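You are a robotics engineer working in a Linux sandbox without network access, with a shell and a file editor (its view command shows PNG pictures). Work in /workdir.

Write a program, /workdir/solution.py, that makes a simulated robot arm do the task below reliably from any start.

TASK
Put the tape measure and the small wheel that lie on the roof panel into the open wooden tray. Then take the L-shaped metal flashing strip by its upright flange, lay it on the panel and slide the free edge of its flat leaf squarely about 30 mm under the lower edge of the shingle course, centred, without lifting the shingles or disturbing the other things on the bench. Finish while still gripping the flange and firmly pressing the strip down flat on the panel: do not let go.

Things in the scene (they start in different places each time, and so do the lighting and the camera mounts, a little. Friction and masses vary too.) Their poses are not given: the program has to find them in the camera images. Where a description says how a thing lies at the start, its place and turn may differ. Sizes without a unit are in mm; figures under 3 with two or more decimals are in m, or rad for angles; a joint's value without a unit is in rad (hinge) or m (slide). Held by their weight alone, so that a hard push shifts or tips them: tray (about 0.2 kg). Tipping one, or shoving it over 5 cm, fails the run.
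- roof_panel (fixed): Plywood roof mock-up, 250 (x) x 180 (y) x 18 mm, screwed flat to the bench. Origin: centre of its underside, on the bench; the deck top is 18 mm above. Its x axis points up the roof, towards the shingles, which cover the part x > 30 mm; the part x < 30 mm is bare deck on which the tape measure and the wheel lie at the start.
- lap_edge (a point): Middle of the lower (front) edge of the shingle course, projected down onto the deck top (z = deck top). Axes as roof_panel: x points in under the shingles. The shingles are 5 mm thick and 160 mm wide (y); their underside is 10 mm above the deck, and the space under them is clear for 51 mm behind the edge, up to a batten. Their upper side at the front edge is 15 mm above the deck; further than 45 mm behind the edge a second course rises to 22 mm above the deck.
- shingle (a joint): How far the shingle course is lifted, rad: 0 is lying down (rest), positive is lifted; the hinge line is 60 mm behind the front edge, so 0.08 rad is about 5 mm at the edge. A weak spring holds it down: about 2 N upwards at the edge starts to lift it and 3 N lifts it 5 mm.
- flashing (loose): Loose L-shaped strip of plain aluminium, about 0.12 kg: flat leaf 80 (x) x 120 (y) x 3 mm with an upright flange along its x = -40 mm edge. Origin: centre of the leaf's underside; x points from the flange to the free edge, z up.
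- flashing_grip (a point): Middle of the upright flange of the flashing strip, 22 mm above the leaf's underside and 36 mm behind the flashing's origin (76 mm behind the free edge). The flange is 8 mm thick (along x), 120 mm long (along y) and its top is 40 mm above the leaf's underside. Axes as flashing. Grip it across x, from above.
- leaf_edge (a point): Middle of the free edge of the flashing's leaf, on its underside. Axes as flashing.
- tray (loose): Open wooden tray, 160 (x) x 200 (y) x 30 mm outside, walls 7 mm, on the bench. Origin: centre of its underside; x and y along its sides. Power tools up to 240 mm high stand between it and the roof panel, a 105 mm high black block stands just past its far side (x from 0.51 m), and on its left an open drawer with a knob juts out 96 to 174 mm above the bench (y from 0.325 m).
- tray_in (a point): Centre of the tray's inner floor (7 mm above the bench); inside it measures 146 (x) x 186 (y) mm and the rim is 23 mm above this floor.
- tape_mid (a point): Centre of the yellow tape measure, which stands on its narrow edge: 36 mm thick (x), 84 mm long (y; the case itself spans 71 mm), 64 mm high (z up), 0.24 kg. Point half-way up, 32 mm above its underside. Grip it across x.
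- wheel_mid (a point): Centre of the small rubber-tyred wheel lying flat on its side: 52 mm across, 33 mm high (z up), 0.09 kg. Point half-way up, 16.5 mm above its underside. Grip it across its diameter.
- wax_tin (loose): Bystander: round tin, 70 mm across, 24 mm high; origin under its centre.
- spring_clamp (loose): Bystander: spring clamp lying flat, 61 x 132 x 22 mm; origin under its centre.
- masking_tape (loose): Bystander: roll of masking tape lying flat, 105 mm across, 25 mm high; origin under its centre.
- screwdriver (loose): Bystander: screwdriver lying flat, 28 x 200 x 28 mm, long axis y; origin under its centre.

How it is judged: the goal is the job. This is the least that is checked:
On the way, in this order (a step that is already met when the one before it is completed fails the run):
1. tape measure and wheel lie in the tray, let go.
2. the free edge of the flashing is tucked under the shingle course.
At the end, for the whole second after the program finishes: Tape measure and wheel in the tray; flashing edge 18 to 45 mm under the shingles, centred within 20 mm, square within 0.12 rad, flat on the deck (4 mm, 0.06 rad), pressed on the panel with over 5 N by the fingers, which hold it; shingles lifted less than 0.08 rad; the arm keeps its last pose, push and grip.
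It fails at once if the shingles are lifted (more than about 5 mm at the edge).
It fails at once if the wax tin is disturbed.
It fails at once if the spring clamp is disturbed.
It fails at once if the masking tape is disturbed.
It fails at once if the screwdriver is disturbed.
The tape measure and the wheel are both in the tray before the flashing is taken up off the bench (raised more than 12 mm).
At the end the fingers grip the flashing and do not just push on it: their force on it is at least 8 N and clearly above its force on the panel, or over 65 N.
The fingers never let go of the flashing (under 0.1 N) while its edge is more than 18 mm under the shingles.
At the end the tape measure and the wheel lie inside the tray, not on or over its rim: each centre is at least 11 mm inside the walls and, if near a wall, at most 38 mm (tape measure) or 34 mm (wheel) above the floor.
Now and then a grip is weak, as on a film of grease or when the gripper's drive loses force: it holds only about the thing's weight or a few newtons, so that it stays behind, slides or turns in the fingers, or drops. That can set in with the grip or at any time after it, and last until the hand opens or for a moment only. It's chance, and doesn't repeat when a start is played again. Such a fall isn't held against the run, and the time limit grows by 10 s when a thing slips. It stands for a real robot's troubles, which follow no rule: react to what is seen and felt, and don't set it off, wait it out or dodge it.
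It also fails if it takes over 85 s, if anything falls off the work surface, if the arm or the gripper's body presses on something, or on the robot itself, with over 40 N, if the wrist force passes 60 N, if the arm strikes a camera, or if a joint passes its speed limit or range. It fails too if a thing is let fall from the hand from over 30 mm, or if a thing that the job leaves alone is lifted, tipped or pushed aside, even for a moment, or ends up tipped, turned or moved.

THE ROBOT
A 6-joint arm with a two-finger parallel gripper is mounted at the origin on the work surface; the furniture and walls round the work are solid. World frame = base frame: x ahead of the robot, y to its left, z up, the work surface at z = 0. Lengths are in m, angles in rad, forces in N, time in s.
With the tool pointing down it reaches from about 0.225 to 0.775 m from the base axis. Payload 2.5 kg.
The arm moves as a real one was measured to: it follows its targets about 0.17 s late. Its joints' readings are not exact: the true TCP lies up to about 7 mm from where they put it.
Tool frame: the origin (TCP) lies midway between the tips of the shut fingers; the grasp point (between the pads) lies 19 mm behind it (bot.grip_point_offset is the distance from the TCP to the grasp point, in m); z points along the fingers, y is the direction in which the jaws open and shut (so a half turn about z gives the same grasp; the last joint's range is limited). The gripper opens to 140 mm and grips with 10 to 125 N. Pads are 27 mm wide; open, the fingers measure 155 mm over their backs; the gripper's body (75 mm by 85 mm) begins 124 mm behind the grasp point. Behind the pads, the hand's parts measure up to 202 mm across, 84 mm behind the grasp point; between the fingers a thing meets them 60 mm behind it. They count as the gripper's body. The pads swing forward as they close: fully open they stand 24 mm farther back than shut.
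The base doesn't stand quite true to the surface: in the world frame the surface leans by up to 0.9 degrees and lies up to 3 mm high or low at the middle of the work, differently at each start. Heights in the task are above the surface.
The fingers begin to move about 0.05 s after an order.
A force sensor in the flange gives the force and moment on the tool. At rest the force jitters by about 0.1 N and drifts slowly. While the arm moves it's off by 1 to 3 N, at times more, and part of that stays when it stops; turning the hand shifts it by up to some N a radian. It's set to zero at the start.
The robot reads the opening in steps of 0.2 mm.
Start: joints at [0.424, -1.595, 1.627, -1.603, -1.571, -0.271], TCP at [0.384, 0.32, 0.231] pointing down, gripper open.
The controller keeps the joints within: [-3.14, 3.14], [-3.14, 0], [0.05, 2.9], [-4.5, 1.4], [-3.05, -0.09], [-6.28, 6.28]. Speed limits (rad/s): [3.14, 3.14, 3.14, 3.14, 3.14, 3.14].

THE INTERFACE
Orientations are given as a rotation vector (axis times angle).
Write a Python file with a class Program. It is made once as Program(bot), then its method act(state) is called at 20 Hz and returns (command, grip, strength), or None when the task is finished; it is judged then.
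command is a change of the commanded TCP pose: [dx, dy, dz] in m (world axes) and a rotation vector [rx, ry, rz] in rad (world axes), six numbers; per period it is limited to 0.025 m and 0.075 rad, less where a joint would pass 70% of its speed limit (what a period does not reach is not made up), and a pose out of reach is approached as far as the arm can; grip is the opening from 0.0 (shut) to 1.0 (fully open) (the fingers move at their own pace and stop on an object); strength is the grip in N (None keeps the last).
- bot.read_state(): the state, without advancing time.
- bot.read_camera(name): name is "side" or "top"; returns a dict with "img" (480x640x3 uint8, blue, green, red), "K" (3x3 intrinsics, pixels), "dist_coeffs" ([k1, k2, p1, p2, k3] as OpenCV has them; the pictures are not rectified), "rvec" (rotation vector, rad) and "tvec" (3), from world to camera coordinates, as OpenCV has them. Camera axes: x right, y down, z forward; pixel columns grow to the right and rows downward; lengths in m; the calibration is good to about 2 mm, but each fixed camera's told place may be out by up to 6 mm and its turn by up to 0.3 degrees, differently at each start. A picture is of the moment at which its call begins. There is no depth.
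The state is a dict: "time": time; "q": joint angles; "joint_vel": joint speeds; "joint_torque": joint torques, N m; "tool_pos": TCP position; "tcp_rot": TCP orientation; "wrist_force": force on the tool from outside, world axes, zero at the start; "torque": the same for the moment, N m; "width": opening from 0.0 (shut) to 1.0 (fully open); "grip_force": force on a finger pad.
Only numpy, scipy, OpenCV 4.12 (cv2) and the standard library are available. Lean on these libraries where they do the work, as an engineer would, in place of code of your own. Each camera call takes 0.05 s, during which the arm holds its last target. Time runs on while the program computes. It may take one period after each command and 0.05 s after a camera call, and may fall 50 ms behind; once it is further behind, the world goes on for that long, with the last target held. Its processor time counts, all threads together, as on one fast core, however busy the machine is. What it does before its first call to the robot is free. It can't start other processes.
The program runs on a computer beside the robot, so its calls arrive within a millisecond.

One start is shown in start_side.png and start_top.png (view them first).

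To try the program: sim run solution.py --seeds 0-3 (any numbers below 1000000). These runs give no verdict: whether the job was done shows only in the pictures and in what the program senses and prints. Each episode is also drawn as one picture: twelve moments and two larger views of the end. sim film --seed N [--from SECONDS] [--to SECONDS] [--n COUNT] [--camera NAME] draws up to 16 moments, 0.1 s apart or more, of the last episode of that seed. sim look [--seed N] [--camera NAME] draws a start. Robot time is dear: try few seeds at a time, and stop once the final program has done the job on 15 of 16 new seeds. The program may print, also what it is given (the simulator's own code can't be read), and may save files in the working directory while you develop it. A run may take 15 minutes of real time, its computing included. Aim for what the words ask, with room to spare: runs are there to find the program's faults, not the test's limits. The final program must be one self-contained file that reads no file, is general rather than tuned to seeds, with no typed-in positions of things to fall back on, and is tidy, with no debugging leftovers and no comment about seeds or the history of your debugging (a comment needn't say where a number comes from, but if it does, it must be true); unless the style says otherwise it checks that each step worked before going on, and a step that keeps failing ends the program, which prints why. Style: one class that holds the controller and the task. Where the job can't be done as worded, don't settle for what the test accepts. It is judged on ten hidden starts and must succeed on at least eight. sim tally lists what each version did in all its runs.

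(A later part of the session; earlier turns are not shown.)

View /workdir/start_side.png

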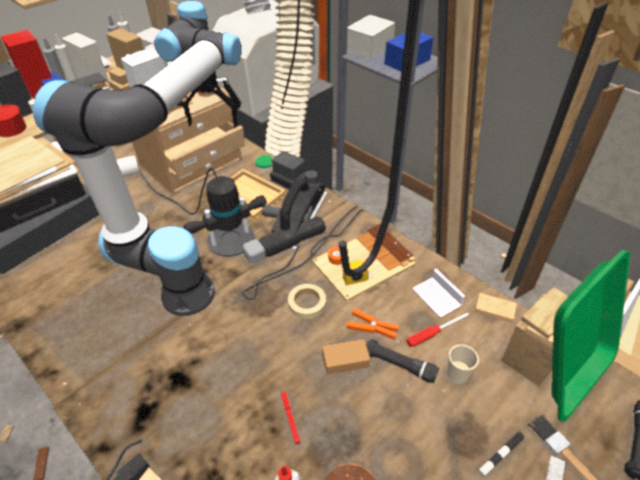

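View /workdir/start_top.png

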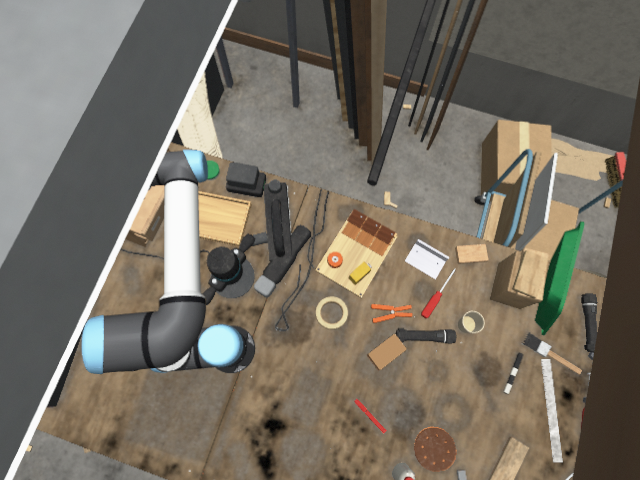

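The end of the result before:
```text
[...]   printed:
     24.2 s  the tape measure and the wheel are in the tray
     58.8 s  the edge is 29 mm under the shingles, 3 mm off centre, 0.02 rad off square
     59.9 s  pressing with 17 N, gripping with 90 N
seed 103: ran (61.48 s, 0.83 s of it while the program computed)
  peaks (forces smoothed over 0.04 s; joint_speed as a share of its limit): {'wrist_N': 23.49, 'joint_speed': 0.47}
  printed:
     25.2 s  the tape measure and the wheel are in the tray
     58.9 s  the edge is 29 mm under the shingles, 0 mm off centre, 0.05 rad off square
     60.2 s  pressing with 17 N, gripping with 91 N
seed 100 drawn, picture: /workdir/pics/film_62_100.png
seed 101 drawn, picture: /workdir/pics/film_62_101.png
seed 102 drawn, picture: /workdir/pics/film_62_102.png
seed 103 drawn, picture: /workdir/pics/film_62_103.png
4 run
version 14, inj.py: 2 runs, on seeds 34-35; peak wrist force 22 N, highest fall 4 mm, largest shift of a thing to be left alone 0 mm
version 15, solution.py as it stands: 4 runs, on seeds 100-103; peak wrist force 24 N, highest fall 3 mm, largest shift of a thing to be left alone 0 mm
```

```bash
cd /workdir && cat > ends.py <<'E'
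import cv2,sys,glob,numpy as np,os
t=[]
for s in sys.argv[1:]:
    f=max(glob.glob(f'pics/film_*_{s}.png'),key=os.path.getmtime);a=cv2.imread(f)
    top=cv2.resize(a[675+125:675+325,150:500],None,fx=2.7,fy=2.7,interpolation=cv2.INTER_CUBIC);cv2.putText(top,s,(5,30),0,1,(0,0,255),2);t.append(top)
if len(t)%2:t.append(0*top)
cv2.imwrite('o1.png',np.vstack([np.hstack(t[i:i+2]) for i in range(0,len(t),2)]))
E
python3 ends.py 100 101 102 103
```

View /workdir/o1.png

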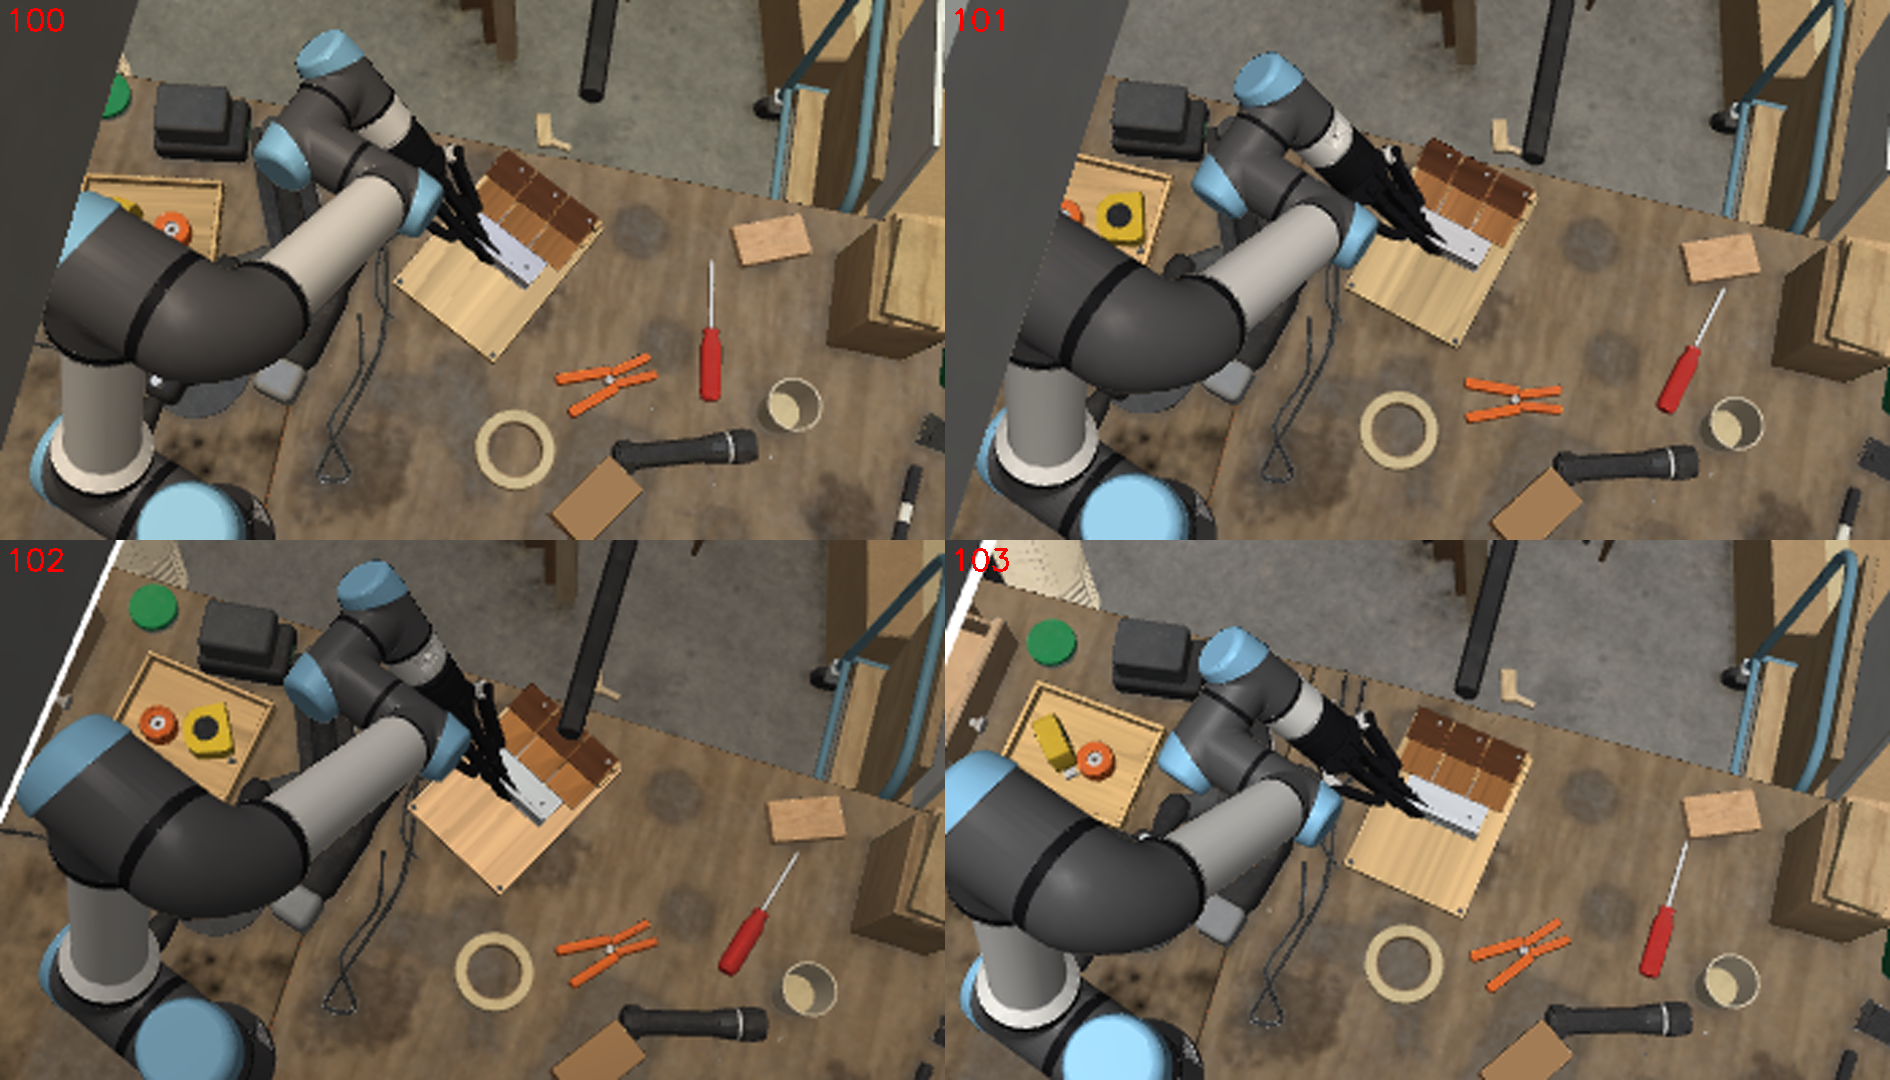

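```bash
cd /workdir && sim run solution.py --seeds 104-109 | grep -v drawn; sim tally | tail -1; python3 ends.py 104 105 106 107 108 109
```

View /workdir/o1.png

```text
seed 104: ran (59.16 s, 0.56 s of it while the program computed)
  peaks (forces smoothed over 0.04 s; joint_speed as a share of its limit): {'wrist_N': 17.58, 'joint_speed': 0.48}
  printed:
     23.4 s  the tape measure and the wheel are in the tray
     56.8 s  the edge is 29 mm under the shingles, 0 mm off centre, 0.01 rad off square
     57.9 s  pressing with 17 N, gripping with 90 N
seed 105: ran (60.45 s, 0.65 s of it while the program computed)
  peaks (forces smoothed over 0.04 s; joint_speed as a share of its limit): {'wrist_N': 18.01, 'joint_speed': 0.51}
  printed:
     24.8 s  the tape measure and the wheel are in the tray
     58.0 s  the edge is 30 mm under the shingles, 1 mm off centre, 0.01 rad off square
     59.1 s  pressing with 17 N, gripping with 91 N
seed 106: ran (60.64 s, 0.64 s of it while the program computed)
  peaks (forces smoothed over 0.04 s; joint_speed as a share of its limit): {'wrist_N': 18.07, 'joint_speed': 0.52}
  printed:
     23.6 s  the tape measure and the wheel are in the tray
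     58.0 s  the edge is 29 mm under the shingles, 0 mm off centre, 0.03 rad off square
     59.3 s  pressing with 17 N, gripping with 90 N
seed 107: ran (63.33 s, 0.62 s of it while the program computed)
  peaks (forces smoothed over 0.04 s; joint_speed as a share of its limit): {'wrist_N': 18.19, 'joint_speed': 0.49}
  printed:
     15.8 s  the grip went weak; putting the thing back
     27.5 s  the tape measure and the wheel are in the tray
     60.9 s  the edge is 29 mm under the shingles, 1 mm off centre, 0.00 rad off square
     62.0 s  pressing with 17 N, gripping with 91 N
seed 108: ran (60.62 s, 0.87 s of it while the program computed)
  peaks (forces smoothed over 0.04 s; joint_speed as a share of its limit): {'wrist_N': 21.0, 'joint_speed': 0.48}
  printed:
     23.7 s  the tape measure and the wheel are in the tray
     58.1 s  the edge is 28 mm under the shingles, 0 mm off centre, 0.02 rad off square
     59.3 s  pressing with 17 N, gripping with 91 N
seed 109: ran (62.48 s, 0.78 s of it while the program computed)
  peaks (forces smoothed over 0.04 s; joint_speed as a share of its limit): {'wrist_N': 18.33, 'joint_speed': 0.47}
  printed:
     24.9 s  the tape measure and the wheel are in the tray
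     34.3 s  the grip went weak; putting the thing back
     60.0 s  the edge is 29 mm under the shingles, 0 mm off centre, 0.00 rad off square
     61.2 s  pressing with 17 N, gripping with 91 N
6 run
version 15, solution.py as it stands: 10 runs, on seeds 100-109; peak wrist force 24 N, highest fall 3 mm, largest shift of a thing to be left alone 0 mm
```

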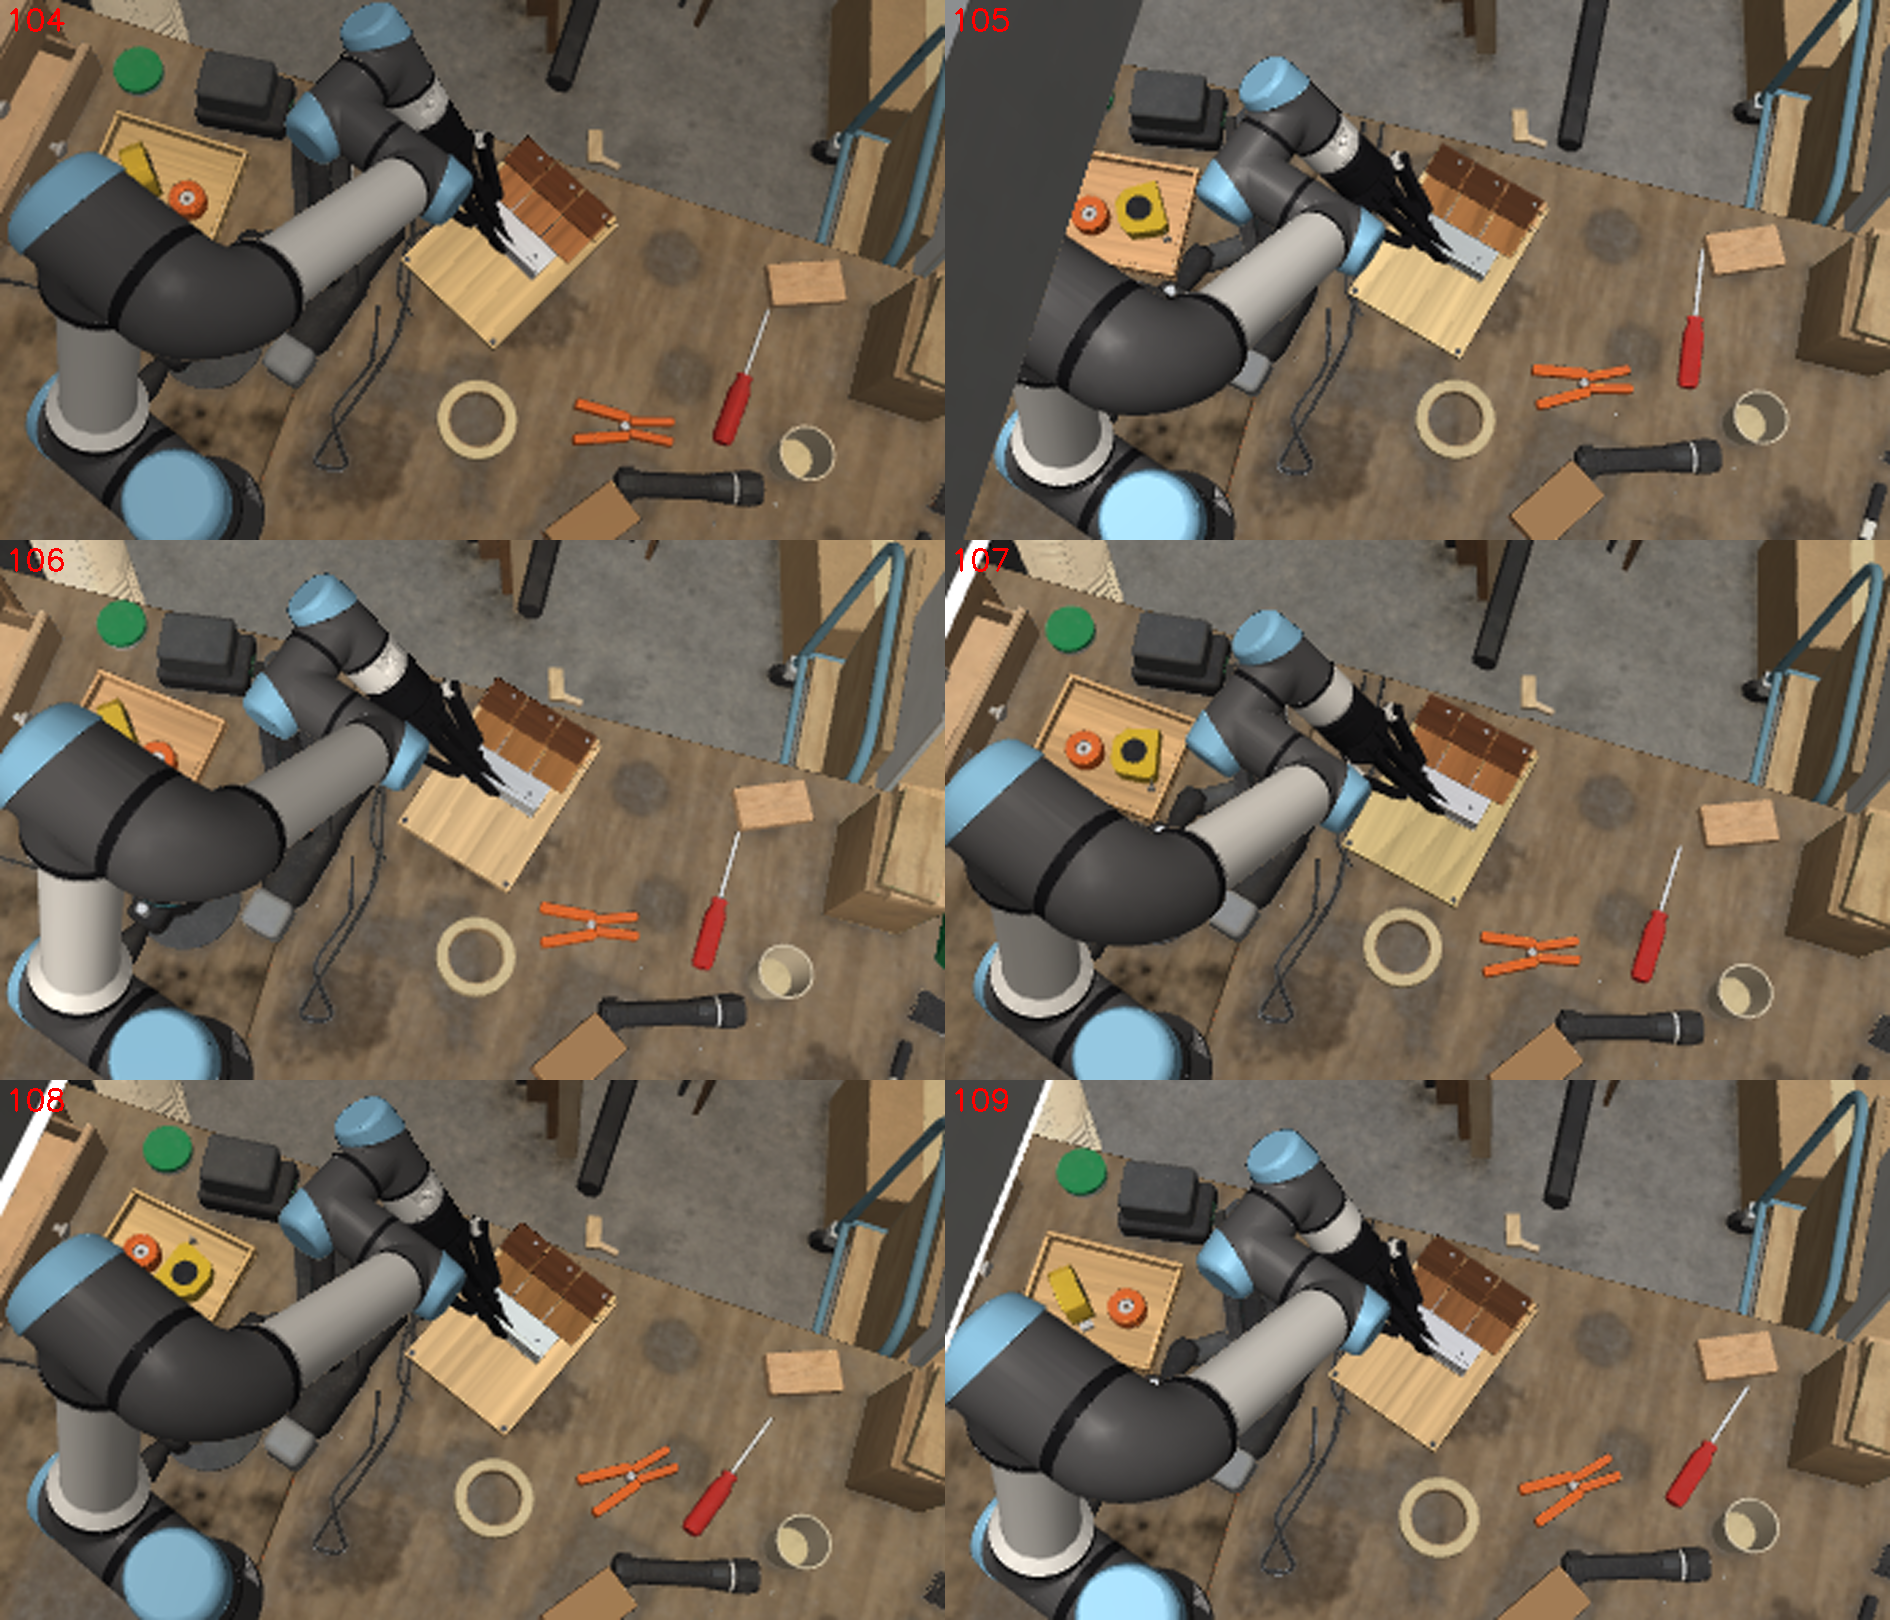

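```bash
cd /workdir && sim run solution.py --seeds 110-115 | grep -v drawn; sim tally; python3 ends.py 110 111 112 113 114 115
```

View /workdir/o1.png

```text
seed 110: ran (63.33 s, 1.02 s of it while the program computed)
  peaks (forces smoothed over 0.04 s; joint_speed as a share of its limit): {'wrist_N': 17.84, 'joint_speed': 0.48}
  printed:
      5.3 s  the grip went weak; putting the thing back
     26.6 s  the tape measure and the wheel are in the tray
     60.7 s  the edge is 28 mm under the shingles, 1 mm off centre, 0.02 rad off square
     62.0 s  pressing with 17 N, gripping with 90 N
seed 111: ran (63.63 s, 0.68 s of it while the program computed)
  peaks (forces smoothed over 0.04 s; joint_speed as a share of its limit): {'wrist_N': 31.3, 'joint_speed': 0.49}
  printed:
     25.8 s  the tape measure and the wheel are in the tray
     35.6 s  the grip went weak; putting the thing back
     61.2 s  the edge is 30 mm under the shingles, 1 mm off centre, 0.00 rad off square
     62.3 s  pressing with 17 N, gripping with 91 N
seed 112: ran (14.59 s, 0.44 s of it while the program computed)
  peaks (forces smoothed over 0.04 s; joint_speed as a share of its limit): {'wrist_N': 7.51, 'joint_speed': 0.41}
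  printed:
     13.2 s  giving up: the wheel lies out of reach
seed 113: ran (70.65 s, 0.75 s of it while the program computed)
  peaks (forces smoothed over 0.04 s; joint_speed as a share of its limit): {'wrist_N': 18.07, 'joint_speed': 0.49}
  printed:
     24.4 s  the tape measure and the wheel are in the tray
     33.5 s  the grip went weak; putting the thing back
     35.6 s  the grip went weak; putting the thing back
     68.2 s  the edge is 30 mm under the shingles, 0 mm off centre, 0.03 rad off square
     69.3 s  pressing with 17 N, gripping with 91 N
seed 114: ran (61.6 s, 0.4 s of it while the program computed)
  peaks (forces smoothed over 0.04 s; joint_speed as a share of its limit): {'wrist_N': 17.64, 'joint_speed': 0.52}
  printed:
     25.2 s  the tape measure and the wheel are in the tray
     59.0 s  the edge is 29 mm under the shingles, 1 mm off centre, 0.03 rad off square
     60.3 s  pressing with 17 N, gripping with 90 N
seed 115: ran (62.13 s, 0.62 s of it while the program computed)
  peaks (forces smoothed over 0.04 s; joint_speed as a share of its limit): {'wrist_N': 25.5, 'joint_speed': 0.47}
  printed:
     25.1 s  the tape measure and the wheel are in the tray
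     59.6 s  the edge is 29 mm under the shingles, 0 mm off centre, 0.00 rad off square
     60.8 s  pressing with 17 N, gripping with 91 N
6 run
versions 1-3: 17 runs
version 4, probe3.py: 1 runs, on seeds 0; peak wrist force 1 N, highest fall 0 mm, largest shift of a thing to be left alone 0 mm
version 5, probe3.py: 2 runs, on seeds 1-2; peak wrist force 1 N, highest fall 0 mm, largest shift of a thing to be left alone 0 mm
version 6, probe4.py: 1 runs, on seeds 0; peak wrist force 2 N, highest fall 0 mm, largest shift of a thing to be left alone 0 mm
version 7, probe5.py: 8 runs, on seeds 3-10; peak wrist force 2 N, highest fall 0 mm, largest shift of a thing to be left alone 0 mm
version 8, probe6.py: 1 runs, on seeds 3; peak wrist force 60 N, highest fall 0 mm, largest shift of a thing to be left alone 0 mm
version 9, dev.py: 7 runs, on seeds 0-6; peak wrist force 60 N, highest fall 3 mm, largest shift of a thing to be left alone 0 mm
version 10, probe7.py: 1 runs, on seeds 7; peak wrist force 60 N, highest fall 0 mm, largest shift of a thing to be left alone 0 mm
version 11, dev.py: 4 runs, on seeds 1,6-8; peak wrist force 43 N, highest fall 3 mm, largest shift of a thing to be left alone 0 mm
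version 12, dev.py: 13 runs, on seeds 20-25,30-33; peak wrist force 61 N, highest fall 30 mm, largest shift of a thing to be left alone 30 mm
version 13, inj.py: 1 runs, on seeds 34; peak wrist force 62 N, highest fall 8 mm, largest shift of a thing to be left alone 0 mm
version 14, inj.py: 2 runs, on seeds 34-35; peak wrist force 22 N, highest fall 4 mm, largest shift of a thing to be left alone 0 mm
version 15, solution.py as it stands: 16 runs, on seeds 100-115; peak wrist force 31 N, highest fall 3 mm, largest shift of a thing to be left alone 0 mm
```

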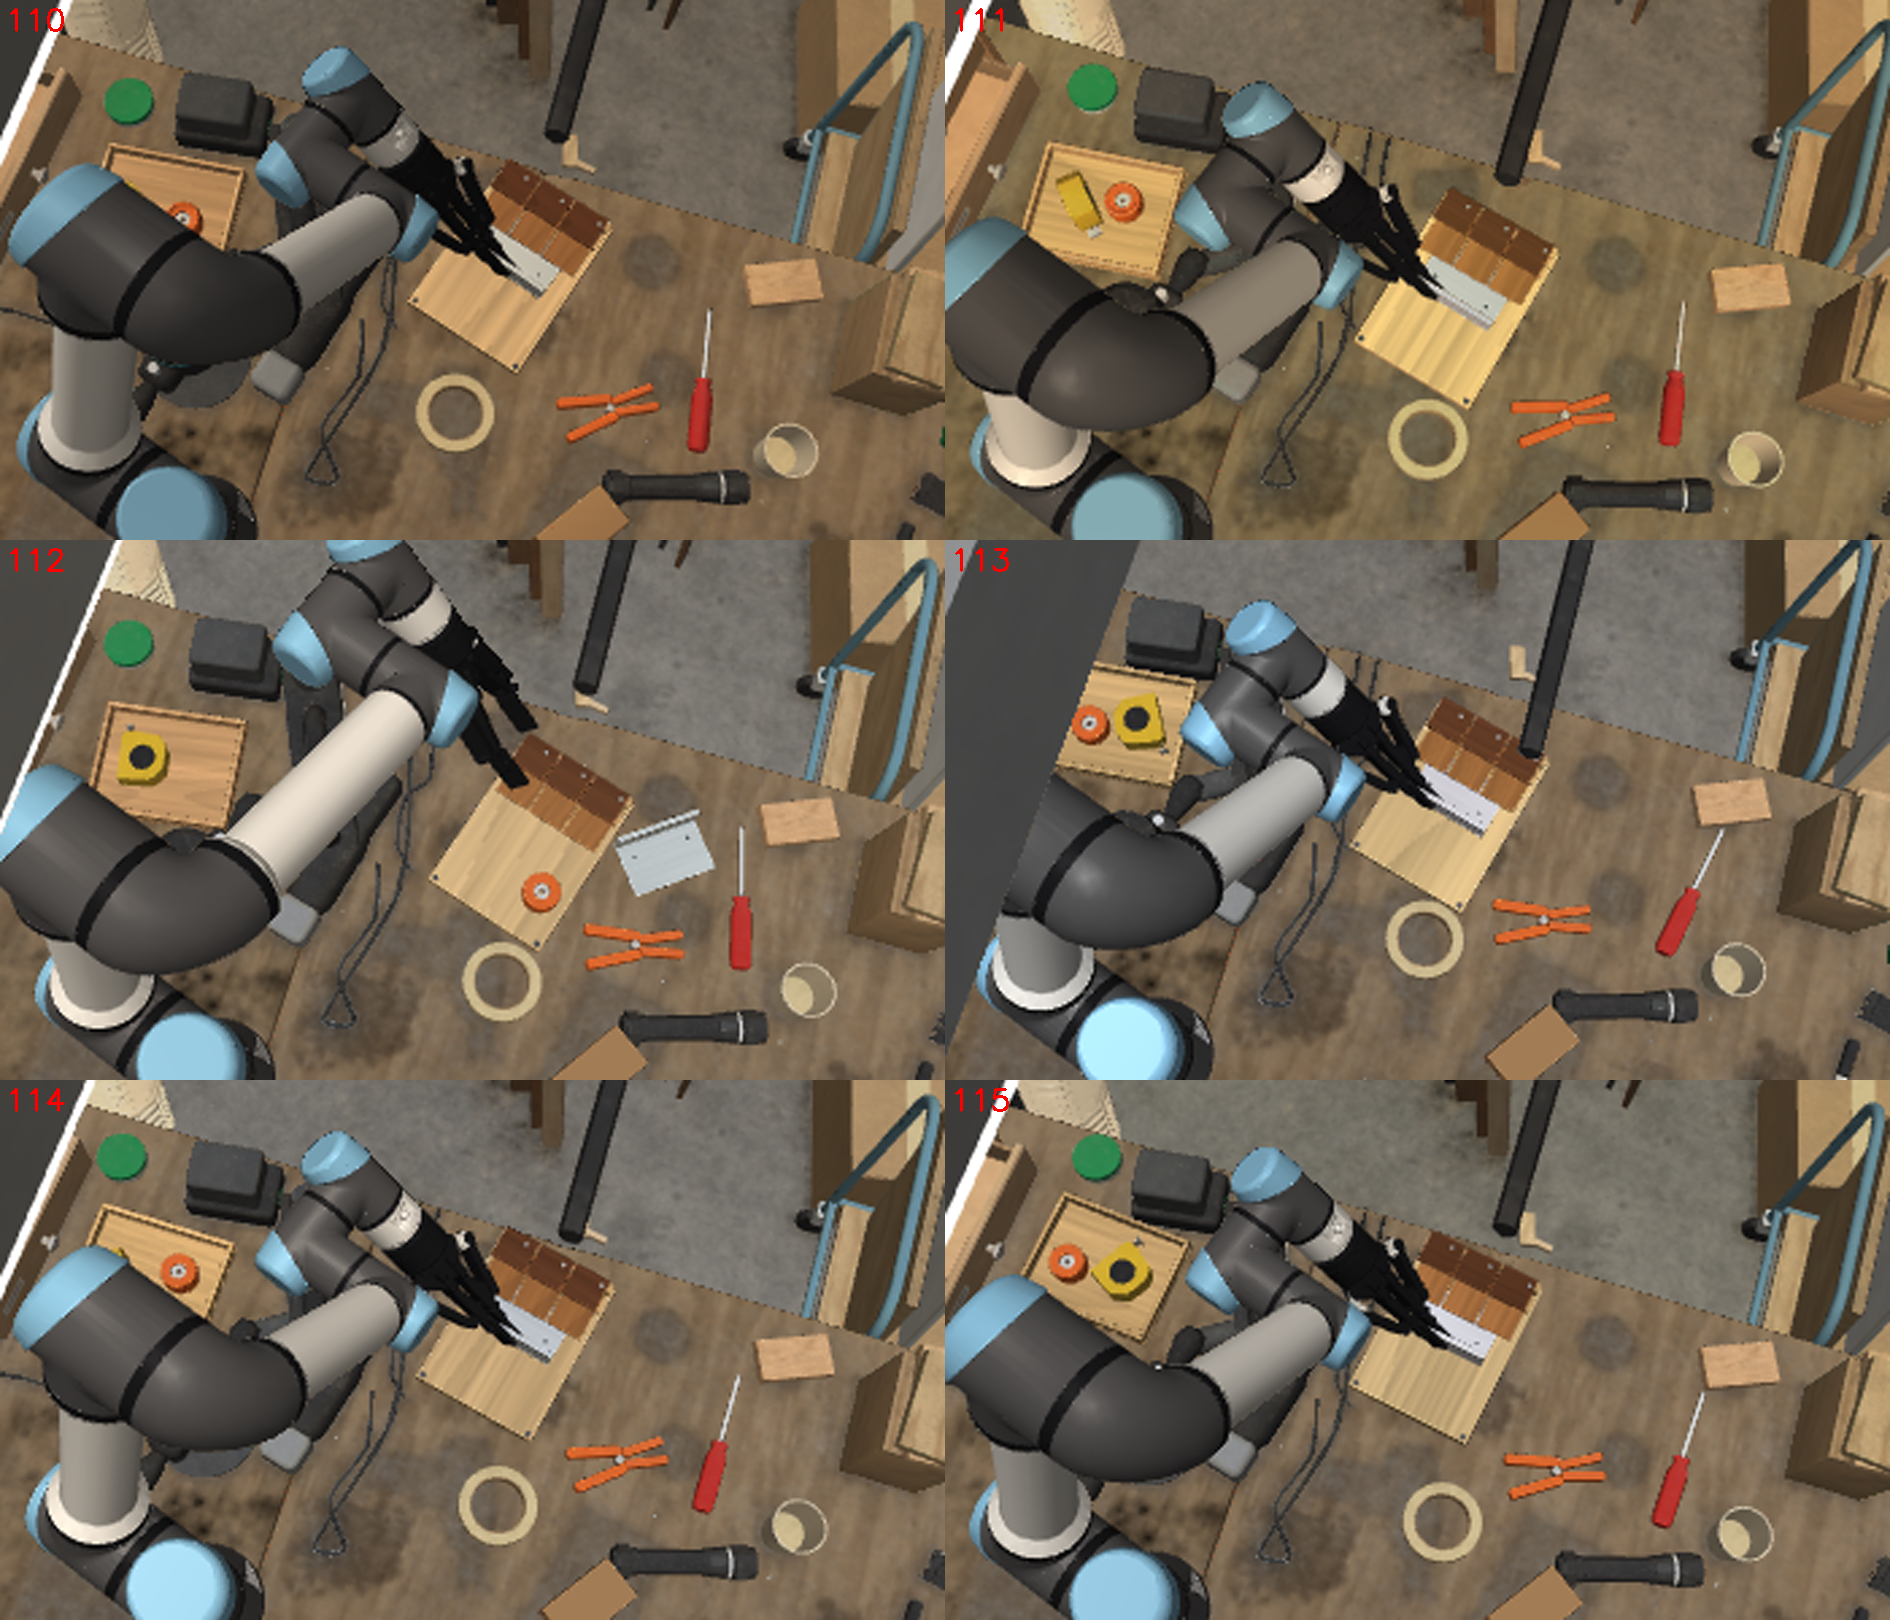

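```bash
cd /workdir && for s in 100 106 110 114; do sim film --seed $s --from 30 --to 30 --n 1 --camera top; done | tee f.txt; python3 - <<'E'
import cv2,numpy as np
t=[cv2.imread(l.split()[-1]) for l in open('/workdir/f.txt')]
print([a.shape for a in t])
t=[cv2.resize(a,(900,int(900*a.shape[0]/a.shape[1])),interpolation=cv2.INTER_CUBIC) for a in t]
cv2.imwrite('/workdir/o1.png',np.vstack([np.hstack(t[:2]),np.hstack(t[2:])]))
E
```

View /workdir/o1.png

```text
picture: /workdir/pics/part_7_100.png
picture: /workdir/pics/part_8_106.png
picture: /workdir/pics/part_9_110.png
picture: /workdir/pics/part_10_114.png
[(450, 1200, 3), (450, 1200, 3), (450, 1200, 3), (450, 1200, 3)]
```

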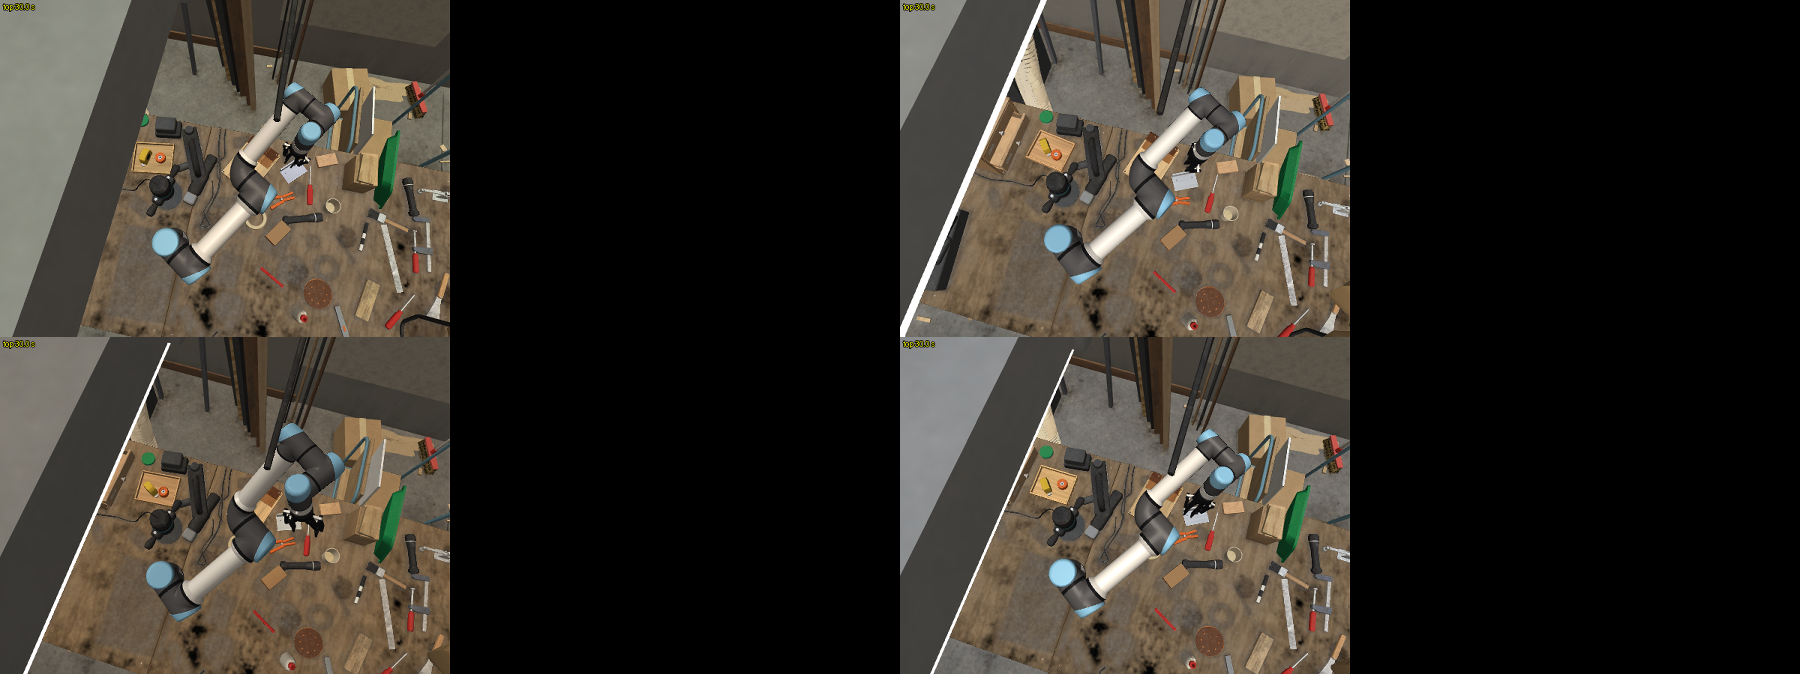

